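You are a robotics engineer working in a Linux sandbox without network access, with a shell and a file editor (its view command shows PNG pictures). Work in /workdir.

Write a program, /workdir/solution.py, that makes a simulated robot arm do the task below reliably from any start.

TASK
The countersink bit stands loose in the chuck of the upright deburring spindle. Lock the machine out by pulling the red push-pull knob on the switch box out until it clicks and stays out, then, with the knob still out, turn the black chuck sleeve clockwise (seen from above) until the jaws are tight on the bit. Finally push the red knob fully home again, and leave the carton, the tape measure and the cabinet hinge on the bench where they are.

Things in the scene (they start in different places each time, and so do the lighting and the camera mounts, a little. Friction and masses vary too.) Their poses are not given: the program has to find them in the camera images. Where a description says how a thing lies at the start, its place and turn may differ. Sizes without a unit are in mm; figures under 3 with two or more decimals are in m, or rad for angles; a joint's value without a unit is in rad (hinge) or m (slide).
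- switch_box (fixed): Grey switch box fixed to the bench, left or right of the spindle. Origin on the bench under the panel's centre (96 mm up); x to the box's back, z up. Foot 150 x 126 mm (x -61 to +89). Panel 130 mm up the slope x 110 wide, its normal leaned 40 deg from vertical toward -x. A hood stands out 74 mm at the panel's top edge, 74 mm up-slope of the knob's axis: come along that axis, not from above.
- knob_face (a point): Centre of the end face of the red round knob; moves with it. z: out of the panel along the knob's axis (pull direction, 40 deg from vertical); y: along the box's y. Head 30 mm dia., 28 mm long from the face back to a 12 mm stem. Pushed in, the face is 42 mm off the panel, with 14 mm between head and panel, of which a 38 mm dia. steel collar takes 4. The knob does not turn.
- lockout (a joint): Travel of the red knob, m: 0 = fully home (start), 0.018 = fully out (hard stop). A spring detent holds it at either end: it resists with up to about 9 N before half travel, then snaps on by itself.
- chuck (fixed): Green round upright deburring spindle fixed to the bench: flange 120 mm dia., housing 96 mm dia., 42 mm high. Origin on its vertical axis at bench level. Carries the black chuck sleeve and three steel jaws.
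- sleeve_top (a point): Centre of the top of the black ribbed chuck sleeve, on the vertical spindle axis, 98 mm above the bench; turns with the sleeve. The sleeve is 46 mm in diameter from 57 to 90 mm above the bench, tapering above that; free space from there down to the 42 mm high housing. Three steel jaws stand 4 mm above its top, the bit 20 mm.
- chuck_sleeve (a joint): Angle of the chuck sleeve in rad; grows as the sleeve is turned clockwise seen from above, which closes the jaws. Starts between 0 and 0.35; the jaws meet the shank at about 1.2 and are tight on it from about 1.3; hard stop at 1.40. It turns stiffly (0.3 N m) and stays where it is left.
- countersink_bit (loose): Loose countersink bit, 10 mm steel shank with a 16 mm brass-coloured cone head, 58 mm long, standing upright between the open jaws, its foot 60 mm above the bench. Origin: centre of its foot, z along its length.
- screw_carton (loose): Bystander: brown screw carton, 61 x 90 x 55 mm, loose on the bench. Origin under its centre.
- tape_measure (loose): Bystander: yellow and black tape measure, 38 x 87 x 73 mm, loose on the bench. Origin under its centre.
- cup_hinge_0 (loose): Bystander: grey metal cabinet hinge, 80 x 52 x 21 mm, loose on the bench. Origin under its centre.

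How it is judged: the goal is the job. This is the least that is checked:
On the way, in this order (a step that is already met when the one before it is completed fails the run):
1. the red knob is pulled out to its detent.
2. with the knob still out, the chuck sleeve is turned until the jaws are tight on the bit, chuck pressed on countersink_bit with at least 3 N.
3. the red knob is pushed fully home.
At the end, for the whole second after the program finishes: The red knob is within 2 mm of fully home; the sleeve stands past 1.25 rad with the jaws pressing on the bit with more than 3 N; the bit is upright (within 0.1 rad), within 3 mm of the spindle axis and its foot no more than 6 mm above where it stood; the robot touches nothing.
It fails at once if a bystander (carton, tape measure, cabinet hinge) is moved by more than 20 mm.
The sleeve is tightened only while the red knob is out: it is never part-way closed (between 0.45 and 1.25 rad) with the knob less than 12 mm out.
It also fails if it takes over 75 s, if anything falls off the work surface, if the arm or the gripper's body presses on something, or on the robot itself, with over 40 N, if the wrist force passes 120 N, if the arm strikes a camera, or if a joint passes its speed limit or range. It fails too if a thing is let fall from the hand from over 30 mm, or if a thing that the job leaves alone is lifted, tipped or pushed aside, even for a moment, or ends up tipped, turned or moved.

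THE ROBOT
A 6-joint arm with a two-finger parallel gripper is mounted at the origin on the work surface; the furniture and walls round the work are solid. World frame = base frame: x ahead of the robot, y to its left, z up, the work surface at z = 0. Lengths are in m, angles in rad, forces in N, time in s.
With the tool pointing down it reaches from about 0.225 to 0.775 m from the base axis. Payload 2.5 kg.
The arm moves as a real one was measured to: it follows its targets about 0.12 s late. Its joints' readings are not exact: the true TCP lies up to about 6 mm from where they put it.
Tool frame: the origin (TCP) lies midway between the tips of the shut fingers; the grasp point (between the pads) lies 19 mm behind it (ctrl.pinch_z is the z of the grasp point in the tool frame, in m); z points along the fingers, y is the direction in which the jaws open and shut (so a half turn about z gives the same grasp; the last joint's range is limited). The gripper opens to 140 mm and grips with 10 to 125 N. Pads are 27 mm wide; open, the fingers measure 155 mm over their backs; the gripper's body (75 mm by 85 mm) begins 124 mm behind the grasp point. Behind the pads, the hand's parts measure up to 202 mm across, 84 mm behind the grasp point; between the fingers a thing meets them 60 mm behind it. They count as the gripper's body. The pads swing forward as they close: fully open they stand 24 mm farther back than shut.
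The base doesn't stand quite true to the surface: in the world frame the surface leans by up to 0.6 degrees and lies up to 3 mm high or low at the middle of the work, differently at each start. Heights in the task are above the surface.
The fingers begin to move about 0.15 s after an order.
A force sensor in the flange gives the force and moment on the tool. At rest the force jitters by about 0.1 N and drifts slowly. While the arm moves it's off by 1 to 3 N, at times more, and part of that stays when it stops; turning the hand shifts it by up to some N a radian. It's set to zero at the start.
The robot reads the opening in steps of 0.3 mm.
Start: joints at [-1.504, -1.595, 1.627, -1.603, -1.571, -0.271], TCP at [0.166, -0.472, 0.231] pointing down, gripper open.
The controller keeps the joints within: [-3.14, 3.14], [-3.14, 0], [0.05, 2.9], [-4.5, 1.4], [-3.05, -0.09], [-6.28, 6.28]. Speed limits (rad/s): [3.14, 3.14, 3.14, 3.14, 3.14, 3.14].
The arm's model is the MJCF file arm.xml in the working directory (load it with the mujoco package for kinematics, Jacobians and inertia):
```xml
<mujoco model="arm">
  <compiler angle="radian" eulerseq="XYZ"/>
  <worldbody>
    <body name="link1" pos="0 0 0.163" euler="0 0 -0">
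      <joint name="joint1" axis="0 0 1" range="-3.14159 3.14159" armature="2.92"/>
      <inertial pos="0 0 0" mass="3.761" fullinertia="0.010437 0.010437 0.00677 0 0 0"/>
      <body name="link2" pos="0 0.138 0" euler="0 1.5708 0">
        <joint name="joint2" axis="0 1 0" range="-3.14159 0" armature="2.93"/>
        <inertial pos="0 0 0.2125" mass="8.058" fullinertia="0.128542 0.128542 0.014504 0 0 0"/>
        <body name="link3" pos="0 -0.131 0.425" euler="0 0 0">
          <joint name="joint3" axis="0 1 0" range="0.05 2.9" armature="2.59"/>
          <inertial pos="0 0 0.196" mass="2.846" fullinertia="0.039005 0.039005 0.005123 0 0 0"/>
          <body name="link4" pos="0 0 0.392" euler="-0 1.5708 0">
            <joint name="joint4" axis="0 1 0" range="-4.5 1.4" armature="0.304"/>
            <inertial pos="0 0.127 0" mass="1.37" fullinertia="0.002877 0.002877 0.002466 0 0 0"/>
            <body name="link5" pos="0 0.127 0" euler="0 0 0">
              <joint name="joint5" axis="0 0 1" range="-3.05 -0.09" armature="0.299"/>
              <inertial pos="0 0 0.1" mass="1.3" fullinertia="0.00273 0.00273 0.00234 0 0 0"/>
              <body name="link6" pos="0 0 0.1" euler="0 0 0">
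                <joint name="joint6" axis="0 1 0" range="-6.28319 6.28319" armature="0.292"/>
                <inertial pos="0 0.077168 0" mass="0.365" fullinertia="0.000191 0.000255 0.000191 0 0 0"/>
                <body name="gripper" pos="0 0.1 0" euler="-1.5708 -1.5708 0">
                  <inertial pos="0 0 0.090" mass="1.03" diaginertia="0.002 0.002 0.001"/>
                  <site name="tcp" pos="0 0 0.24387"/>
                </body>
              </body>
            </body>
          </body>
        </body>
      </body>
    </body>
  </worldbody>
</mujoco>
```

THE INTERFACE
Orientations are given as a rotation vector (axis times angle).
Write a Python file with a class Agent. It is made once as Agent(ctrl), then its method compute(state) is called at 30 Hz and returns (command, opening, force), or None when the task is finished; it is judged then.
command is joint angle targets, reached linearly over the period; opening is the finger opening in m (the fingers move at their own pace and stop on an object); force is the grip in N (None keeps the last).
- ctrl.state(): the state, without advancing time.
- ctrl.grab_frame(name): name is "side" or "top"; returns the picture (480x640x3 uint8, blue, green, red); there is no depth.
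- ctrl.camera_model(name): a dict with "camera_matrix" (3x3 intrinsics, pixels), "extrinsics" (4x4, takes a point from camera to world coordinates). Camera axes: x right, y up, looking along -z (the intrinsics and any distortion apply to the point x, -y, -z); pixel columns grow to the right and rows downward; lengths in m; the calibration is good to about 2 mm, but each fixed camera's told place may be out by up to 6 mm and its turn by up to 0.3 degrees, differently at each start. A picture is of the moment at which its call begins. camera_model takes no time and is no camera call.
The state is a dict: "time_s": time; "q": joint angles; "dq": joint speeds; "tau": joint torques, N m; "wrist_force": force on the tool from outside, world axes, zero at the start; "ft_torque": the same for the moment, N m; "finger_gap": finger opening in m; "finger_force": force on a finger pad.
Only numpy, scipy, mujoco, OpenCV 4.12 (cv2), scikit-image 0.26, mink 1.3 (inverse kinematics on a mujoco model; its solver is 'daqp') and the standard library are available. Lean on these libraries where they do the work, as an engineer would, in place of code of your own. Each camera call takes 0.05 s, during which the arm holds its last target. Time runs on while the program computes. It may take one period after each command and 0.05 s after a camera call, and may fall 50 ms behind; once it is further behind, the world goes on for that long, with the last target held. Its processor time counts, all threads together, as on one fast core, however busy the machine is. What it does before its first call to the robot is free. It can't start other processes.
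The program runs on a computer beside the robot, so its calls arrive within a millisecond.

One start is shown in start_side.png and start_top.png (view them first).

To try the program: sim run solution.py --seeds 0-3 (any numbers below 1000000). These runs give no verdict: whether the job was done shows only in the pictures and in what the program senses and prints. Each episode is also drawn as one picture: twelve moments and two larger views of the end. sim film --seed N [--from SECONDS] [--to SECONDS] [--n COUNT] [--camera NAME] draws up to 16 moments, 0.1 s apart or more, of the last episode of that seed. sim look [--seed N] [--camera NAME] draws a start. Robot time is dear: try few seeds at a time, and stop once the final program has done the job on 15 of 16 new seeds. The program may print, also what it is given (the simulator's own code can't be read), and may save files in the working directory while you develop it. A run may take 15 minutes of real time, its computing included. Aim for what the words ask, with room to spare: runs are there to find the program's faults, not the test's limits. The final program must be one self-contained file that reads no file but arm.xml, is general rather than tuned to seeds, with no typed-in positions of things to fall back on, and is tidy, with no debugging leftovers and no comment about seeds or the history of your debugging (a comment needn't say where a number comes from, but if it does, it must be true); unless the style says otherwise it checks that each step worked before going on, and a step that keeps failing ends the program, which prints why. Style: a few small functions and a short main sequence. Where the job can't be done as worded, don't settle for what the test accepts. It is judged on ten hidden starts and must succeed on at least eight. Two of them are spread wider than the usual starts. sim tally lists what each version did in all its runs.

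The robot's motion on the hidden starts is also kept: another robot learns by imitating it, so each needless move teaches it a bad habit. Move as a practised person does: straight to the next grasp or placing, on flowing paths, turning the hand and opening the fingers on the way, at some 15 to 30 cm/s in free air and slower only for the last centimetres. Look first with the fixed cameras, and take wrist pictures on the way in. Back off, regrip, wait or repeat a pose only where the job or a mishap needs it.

View /workdir/start_side.png

View /workdir/start_top.png

```bash
cd /workdir; ls -la; cat arm.xml; sim --help; sim run --help; sim look --help; nproc
```

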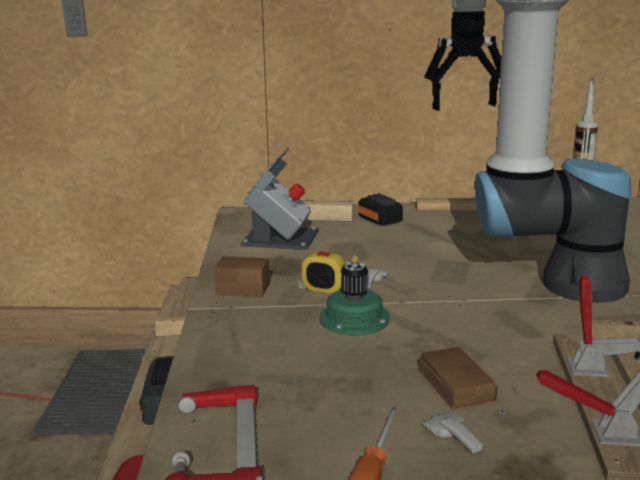

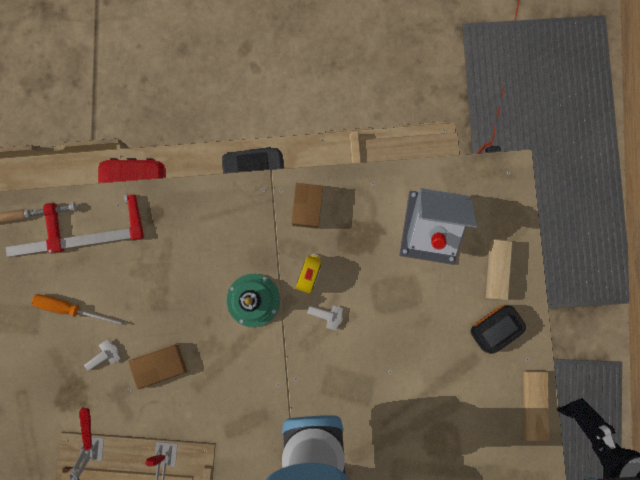

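```text
total 840
drwxr-xr-x  3 agent agent   4096 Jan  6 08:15 .
drwxr-xr-x 23 root  root    4096 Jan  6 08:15 ..
-rw-r--r--  1 agent agent   1910 Jan  1  1970 arm.xml
drwxr-xr-x  2 agent agent   4096 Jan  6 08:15 pics
-rw-r--r--  1 agent agent 411451 Jan  1  1970 start_side.png
-rw-r--r--  1 agent agent 429916 Jan  1  1970 start_top.png
<mujoco model="arm">
  <compiler angle="radian" eulerseq="XYZ"/>
  <worldbody>
    <body name="link1" pos="0 0 0.163" euler="0 0 -0">
      <joint name="joint1" axis="0 0 1" range="-3.14159 3.14159" armature="2.92"/>
      <inertial pos="0 0 0" mass="3.761" fullinertia="0.010437 0.010437 0.00677 0 0 0"/>
      <body name="link2" pos="0 0.138 0" euler="0 1.5708 0">
        <joint name="joint2" axis="0 1 0" range="-3.14159 0" armature="2.93"/>
        <inertial pos="0 0 0.2125" mass="8.058" fullinertia="0.128542 0.128542 0.014504 0 0 0"/>
        <body name="link3" pos="0 -0.131 0.425" euler="0 0 0">
          <joint name="joint3" axis="0 1 0" range="0.05 2.9" armature="2.59"/>
          <inertial pos="0 0 0.196" mass="2.846" fullinertia="0.039005 0.039005 0.005123 0 0 0"/>
          <body name="link4" pos="0 0 0.392" euler="-0 1.5708 0">
            <joint name="joint4" axis="0 1 0" range="-4.5 1.4" armature="0.304"/>
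            <inertial pos="0 0.127 0" mass="1.37" fullinertia="0.002877 0.002877 0.002466 0 0 0"/>
            <body name="link5" pos="0 0.127 0" euler="0 0 0">
              <joint name="joint5" axis="0 0 1" range="-3.05 -0.09" armature="0.299"/>
              <inertial pos="0 0 0.1" mass="1.3" fullinertia="0.00273 0.00273 0.00234 0 0 0"/>
              <body name="link6" pos="0 0 0.1" euler="0 0 0">
                <joint name="joint6" axis="0 1 0" range="-6.28319 6.28319" armature="0.292"/>
                <inertial pos="0 0.077168 0" mass="0.365" fullinertia="0.000191 0.000255 0.000191 0 0 0"/>
                <body name="gripper" pos="0 0.1 0" euler="-1.5708 -1.5708 0">
                  <inertial pos="0 0 0.090" mass="1.03" diaginertia="0.002 0.002 0.001"/>
                  <site name="tcp" pos="0 0 0.24387"/>
                </body>
              </body>
            </body>
          </body>
        </body>
      </body>
    </body>
  </worldbody>
</mujoco>usage: sim [-h] {run,look,film,tally} ...

positional arguments:
  {run,look,film,tally}

options:
  -h, --help            show this help message and exit
usage: sim run [-h] [--seeds SEEDS] [--film] program

positional arguments:
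  program

options:
  -h, --help     show this help message and exit
  --seeds SEEDS
  --film
usage: sim look [-h] [--seed SEED] [--camera CAMERA]

options:
  -h, --help       show this help message and exit
  --seed SEED
  --camera CAMERA
4
```

```bash
cd /workdir; for s in 0 1 2; do sim look --seed $s; done; sim look --seed 3 --camera top; ls -la pics; sim tally
```

```text
picture: /workdir/pics/look_1.png
picture: /workdir/pics/look_2.png
picture: /workdir/pics/look_3.png
picture: /workdir/pics/look_4.png
total 1652
drwxr-xr-x 2 agent agent   4096 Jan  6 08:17 .
drwxr-xr-x 3 agent agent   4096 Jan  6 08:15 ..
-rw-r--r-- 1 agent agent 415427 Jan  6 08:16 look_1.png
-rw-r--r-- 1 agent agent 416003 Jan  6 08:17 look_2.png
-rw-r--r-- 1 agent agent 415363 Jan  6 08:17 look_3.png
-rw-r--r-- 1 agent agent 429948 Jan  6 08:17 look_4.png
no runs yet
```

```bash
cd /workdir; mkdir -p data; cat > cap.py <<'E'
import numpy as np, cv2, glob, pickle
class Agent:
    def __init__(s, ctrl): s.c=ctrl
    def compute(s, st):
        n=len(glob.glob('data/cap_*.pkl'))
        d={k:(s.c.grab_frame(k), s.c.camera_model(k)) for k in ('side','top')}
        d['st']=st
        pickle.dump(d,open(f'data/cap_{n:02d}.pkl','wb'))
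        print(n, st, d['side'][1], d['top'][1], s.c.pinch_z, [a for a in dir(s.c) if a[0]!='_'])
        return None
E
time sim run cap.py --seeds 0-1; ls data
```

```text
seed 0: ran (1.4 s)
  peaks (forces smoothed over 0.04 s; joint_speed as a share of its limit): {'wrist_N': 0.02, 'joint_speed': 0.0}
  printed:
    0 {'time_s': 0.0, 'q': array([-1.504296, -1.5945  ,  1.6272  , -1.6035  , -1.5708  , -0.271308]), 'dq': array([ 1.31469083e-03, -1.13324602e-03, -3.63446206e-03, -1.05216034e-03,
           -3.03473222e-03,  2.74406509e-05]), 'tau': array([-8.88290404e-02, -2.25292525e+01, -2.37143373e+01, -2.65020378e+00,
           -2.30700929e-03,  2.31720925e-03]), 'wrist_force': array([0., 0., 0.]), 'ft_torque': array([-4.53478238e-05, -6.38058368e-04,  3.85968142e-04]), 'finger_force': 0.0, 'finger_gap': 0.13992} {'camera_matrix': array([[727.16319052,   0.        , 313.5946463 ],
           [  0.        , 727.16319052, 227.33634892],
           [  0.        ,   0.        ,   1.        ]]), 'extrinsics': array([[-0.99773171,  0.00976909, -0.06660327,  0.41675022],
           [-0.06603119, -0.33440832,  0.9401122 ,  1.25347438],
           [-0.01308865,  0.94237765,  0.33429485,  0.54512042],
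           [ 0.        ,  0.        ,  0.        ,  1.        ]])} {'camera_matrix': array([[629.16753629,   0.        , 319.53809715],
           [  0.        , 629.16753629, 251.32886553],
           [  0.        ,   0.        ,   1.        ]]), 'extrinsics': array([[ 0.00268925,  0.99852756, -0.05418   ,  0.4524189 ],
           [-0.99998809,  0.00246468, -0.00421132,  0.02273311],
           [-0.00407159,  0.05419068,  0.9985223 ,  1.4130352 ],
           [ 0.        ,  0.        ,  0.        ,  1.        ]])} -0.0188 ['Unreachable', 'camera_model', 'grab_frame', 'pinch_z', 'state']
seed 1: ran (1.4 s)
  peaks (forces smoothed over 0.04 s; joint_speed as a share of its limit): {'wrist_N': 0.04, 'joint_speed': 0.0}
  printed:
    0 {'time_s': 0.0, 'q': array([-1.504296, -1.5945  ,  1.6272  , -1.6035  , -1.5708  , -0.271296]), 'dq': array([-0.00066912,  0.00074953, -0.00245586, -0.00073009,  0.00373054,
            0.00283498]), 'tau': array([ 1.99280968e-01, -2.27714796e+01, -2.36958316e+01, -2.63880148e+00,
            2.04853274e-02,  5.48405887e-03]), 'wrist_force': array([0., 0., 0.]), 'ft_torque': array([0.00739546, 0.00493002, 0.00278669]), 'finger_force': 0.0, 'finger_gap': 0.13992} {'camera_matrix': array([[727.16319052,   0.        , 313.5946463 ],
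           [  0.        , 727.16319052, 227.33634892],
           [  0.        ,   0.        ,   1.        ]]), 'extrinsics': array([[-9.98746062e-01,  1.81121460e-02, -4.66717688e-02,
             4.38868049e-01],
           [-5.00575583e-02, -3.47550696e-01,  9.36324065e-01,
             1.26178742e+00],
           [ 7.38032455e-04,  9.37486247e-01,  3.48021538e-01,
             5.58533373e-01],
           [ 0.00000000e+00,  0.00000000e+00,  0.00000000e+00,
             1.00000000e+00]])} {'camera_matrix': array([[629.16753629,   0.        , 319.53809715],
           [  0.        , 629.16753629, 251.32886553],
           [  0.        ,   0.        ,   1.        ]]), 'extrinsics': array([[-0.01925954,  0.9995833 , -0.02150098,  0.46359189],
           [-0.99979215, -0.0191108 ,  0.00710194,  0.02067722],
           [ 0.00668807,  0.02163329,  0.9997436 ,  1.40611339],
           [ 0.        ,  0.        ,  0.        ,  1.        ]])} -0.0188 ['Unreachable', 'camera_model', 'grab_frame', 'pinch_z', 'state']
2 run
cap_00.pkl

real	0m6.101s
user	0m0.060s
sys	0m0.006s
```

```bash
cd /workdir; rm data/*; cat > cap.py <<'E'
import numpy as np, pickle
class Agent:
    def __init__(s, ctrl): s.c=ctrl
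    def compute(s, st):
        d={k:(s.c.grab_frame(k), s.c.camera_model(k)) for k in ('side','top')}
        n=int(abs(d['top'][1]['extrinsics'][0,3])*1e7)
        pickle.dump(d,open(f'data/raw_{n}.pkl','wb'))
        print('ID',n)
        return None
E
sim run cap.py --seeds 0-15 > cap.log; python3 - <<'E'
import re,os,pickle,cv2,numpy as np
t=open('cap.log').read()
for s,n in re.findall(r'seed (\d+):.*?ID (\d+)',t,re.S): os.rename(f'data/raw_{n}.pkl',f'data/s{s}.pkl')
D=[pickle.load(open(f'data/s{i}.pkl','rb')) for i in range(16)]
for k in ('top','side'):
  for h in (0,1):
    im=[d[k][0] for d in D[h*8:h*8+8]]
    im=[i[100:440] if k=='top' else i[90:430] for i in im]
    cv2.imwrite(f'pics/m_{k}{h}.png',np.vstack([np.hstack(im[j*2:j*2+2]) for j in range(4)]))
E
```

View /workdir/pics/m_top0.png

View /workdir/pics/m_side0.png

View /workdir/pics/m_top1.png

View /workdir/pics/m_side1.png

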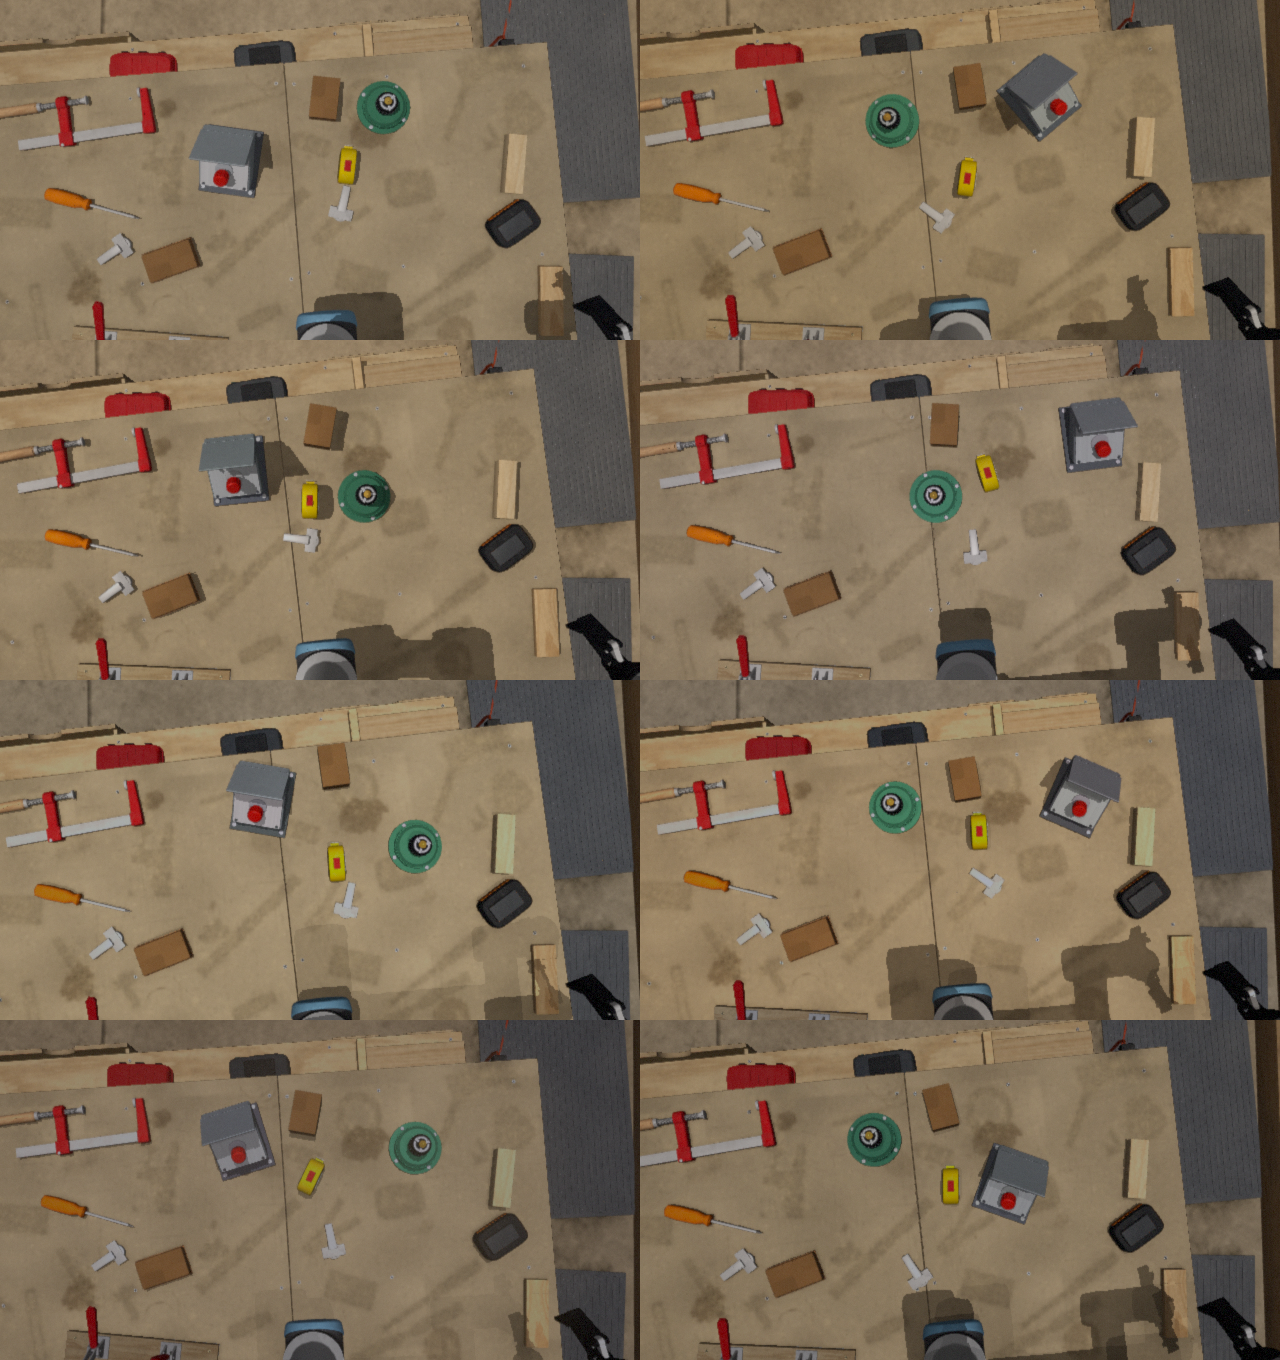

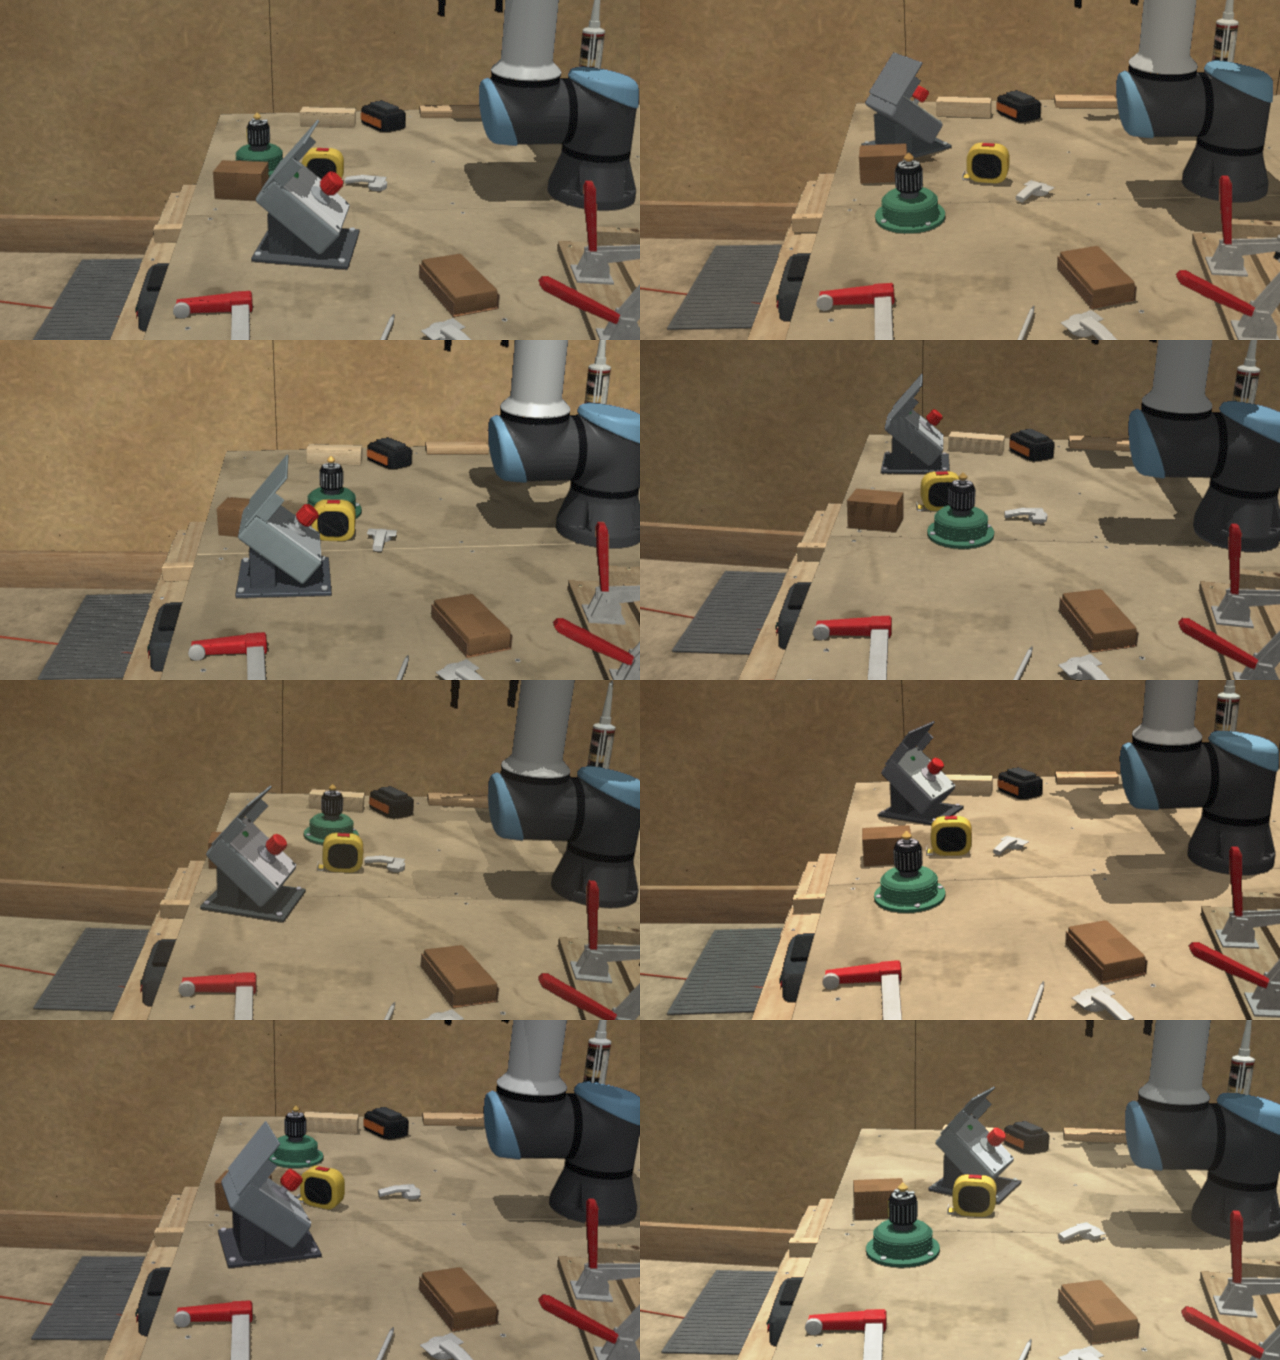

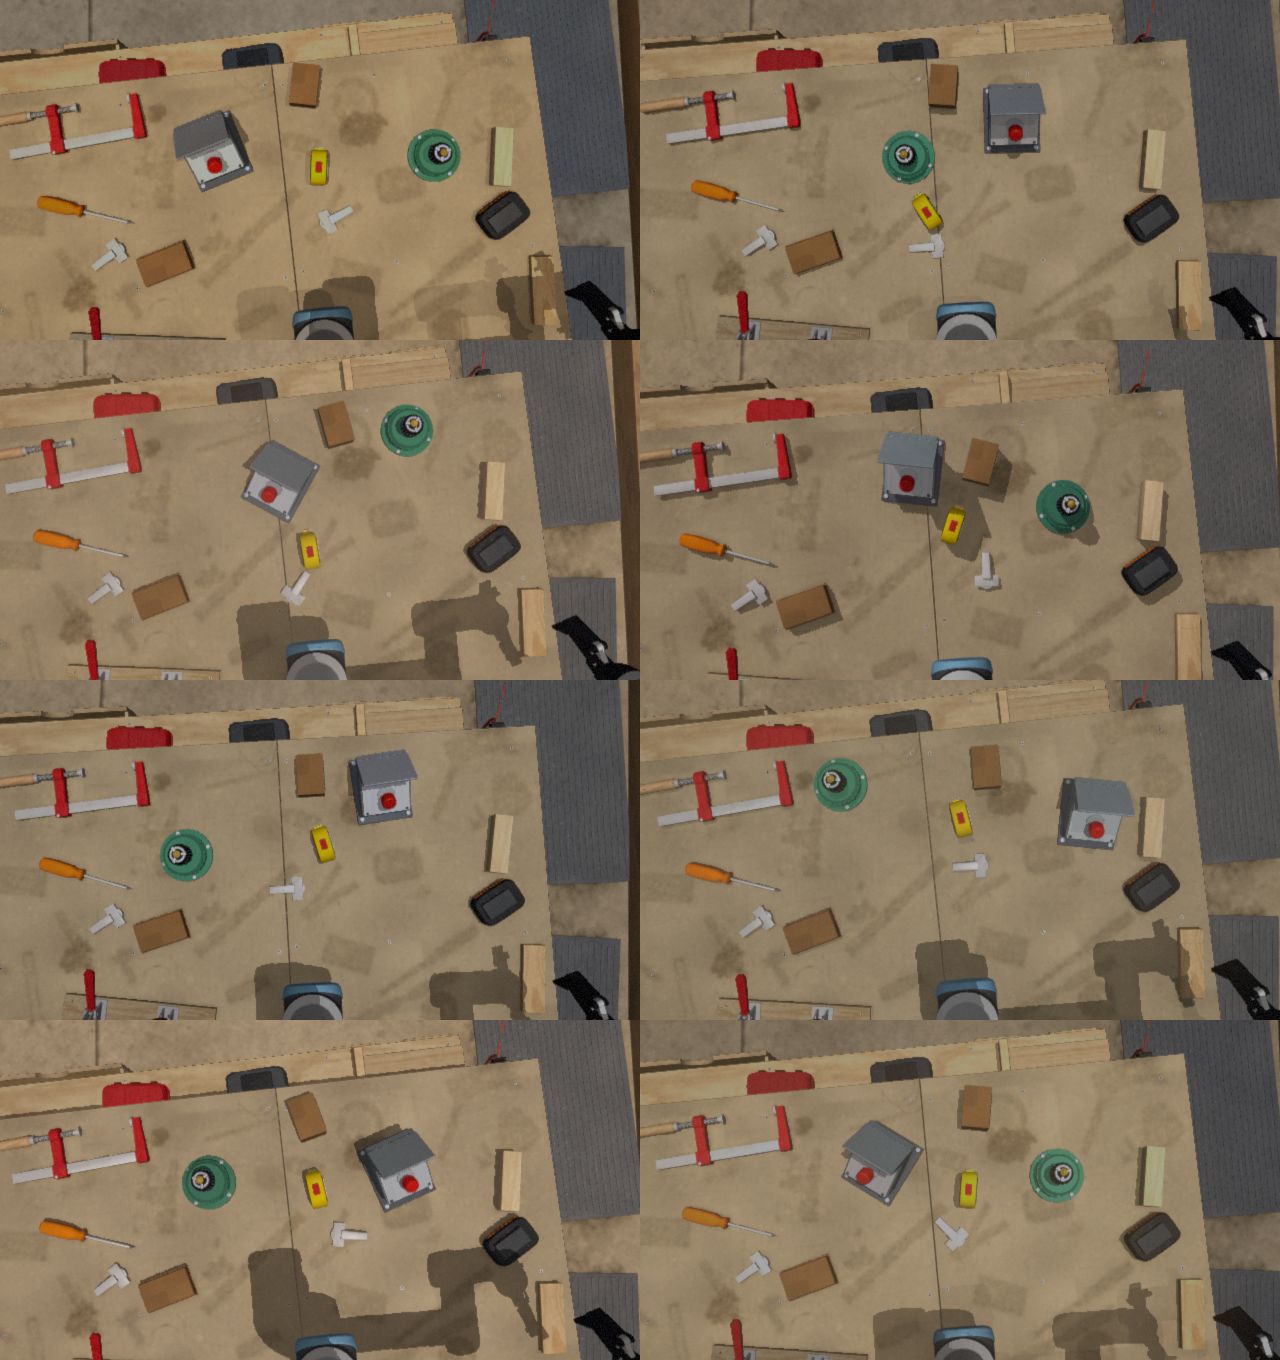

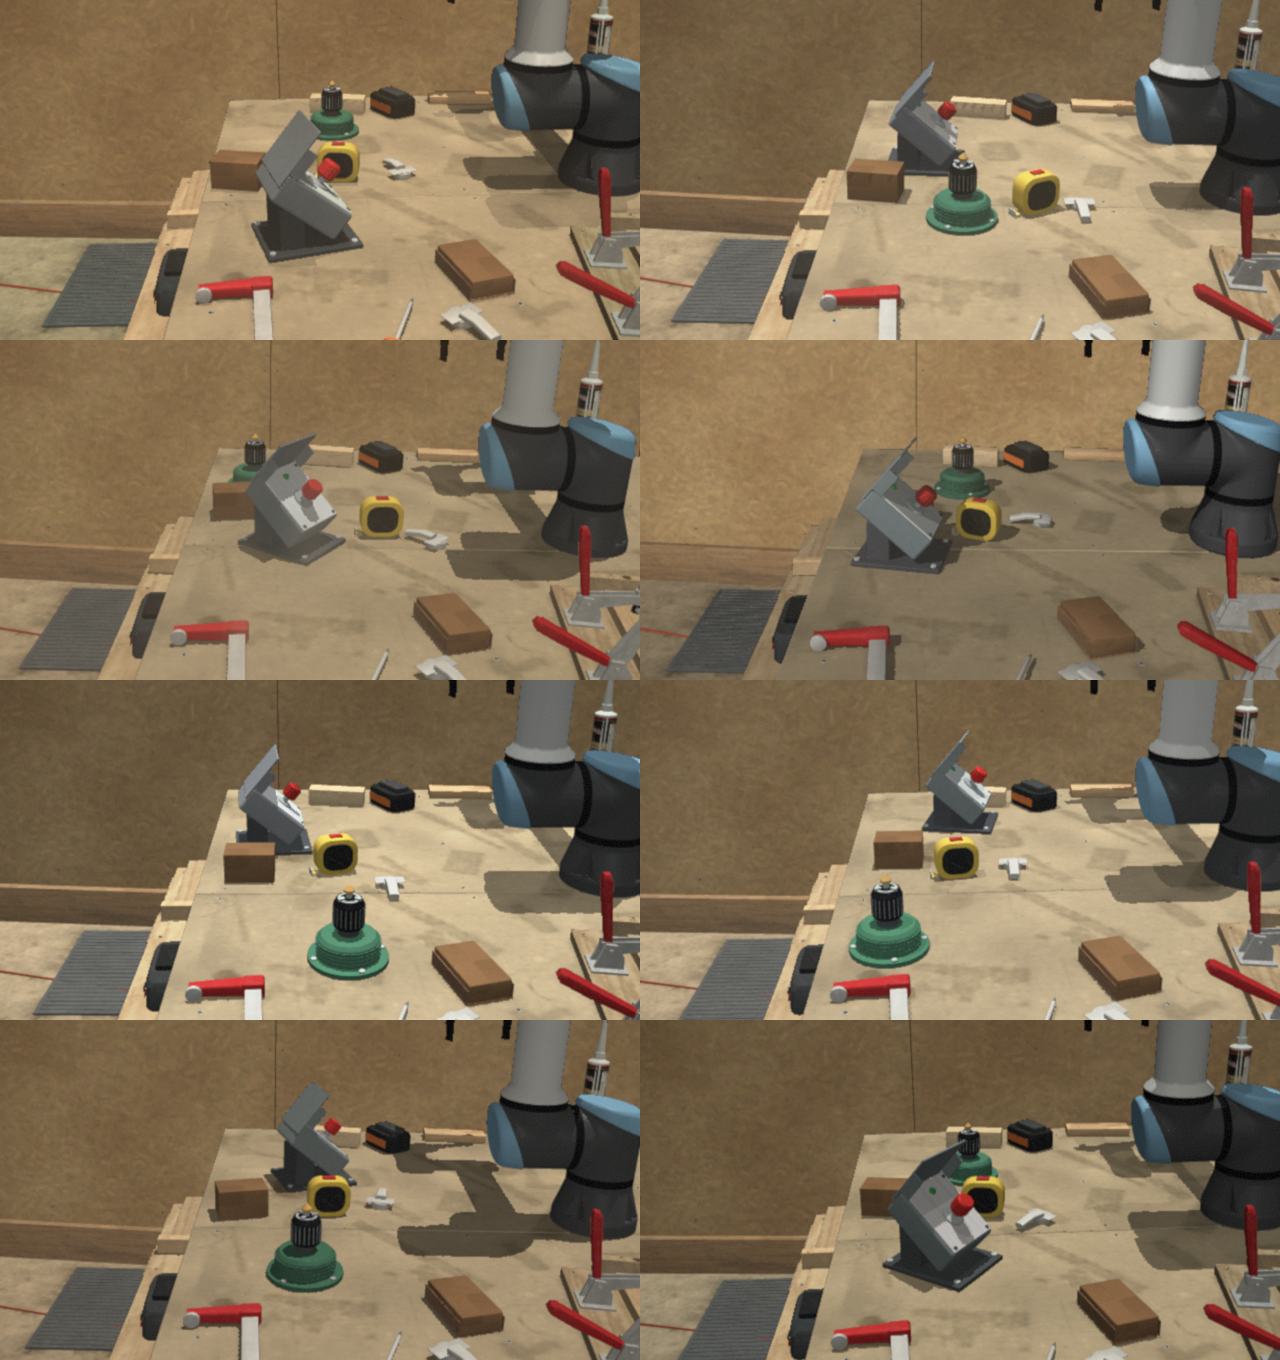

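```bash
cd /workdir; python3 - <<'E'
import pickle,cv2,numpy as np
D=[pickle.load(open(f'data/s{i}.pkl','rb')) for i in range(16)]
def crop(i,k,x,y,r=60,f=4): return cv2.resize(D[i][k][0][y-r:y+r,x-r:x+r],None,fx=f,fy=f,interpolation=cv2.INTER_CUBIC)
a=np.hstack([crop(0,'top',228,260),crop(1,'top',398,197),crop(10,'top',280,240)])
b=np.hstack([crop(2,'side',285,280,80,3),crop(15,'side',305,290,80,3),crop(8,'side',305,275,80,3)])
c=np.hstack([crop(12,'top',186,275,40,6),crop(12,'side',348,342,60,4),crop(11,'top',272,230)])
cv2.imwrite('pics/z.png',np.vstack([a,b,c]))
E
```

View /workdir/pics/z.png

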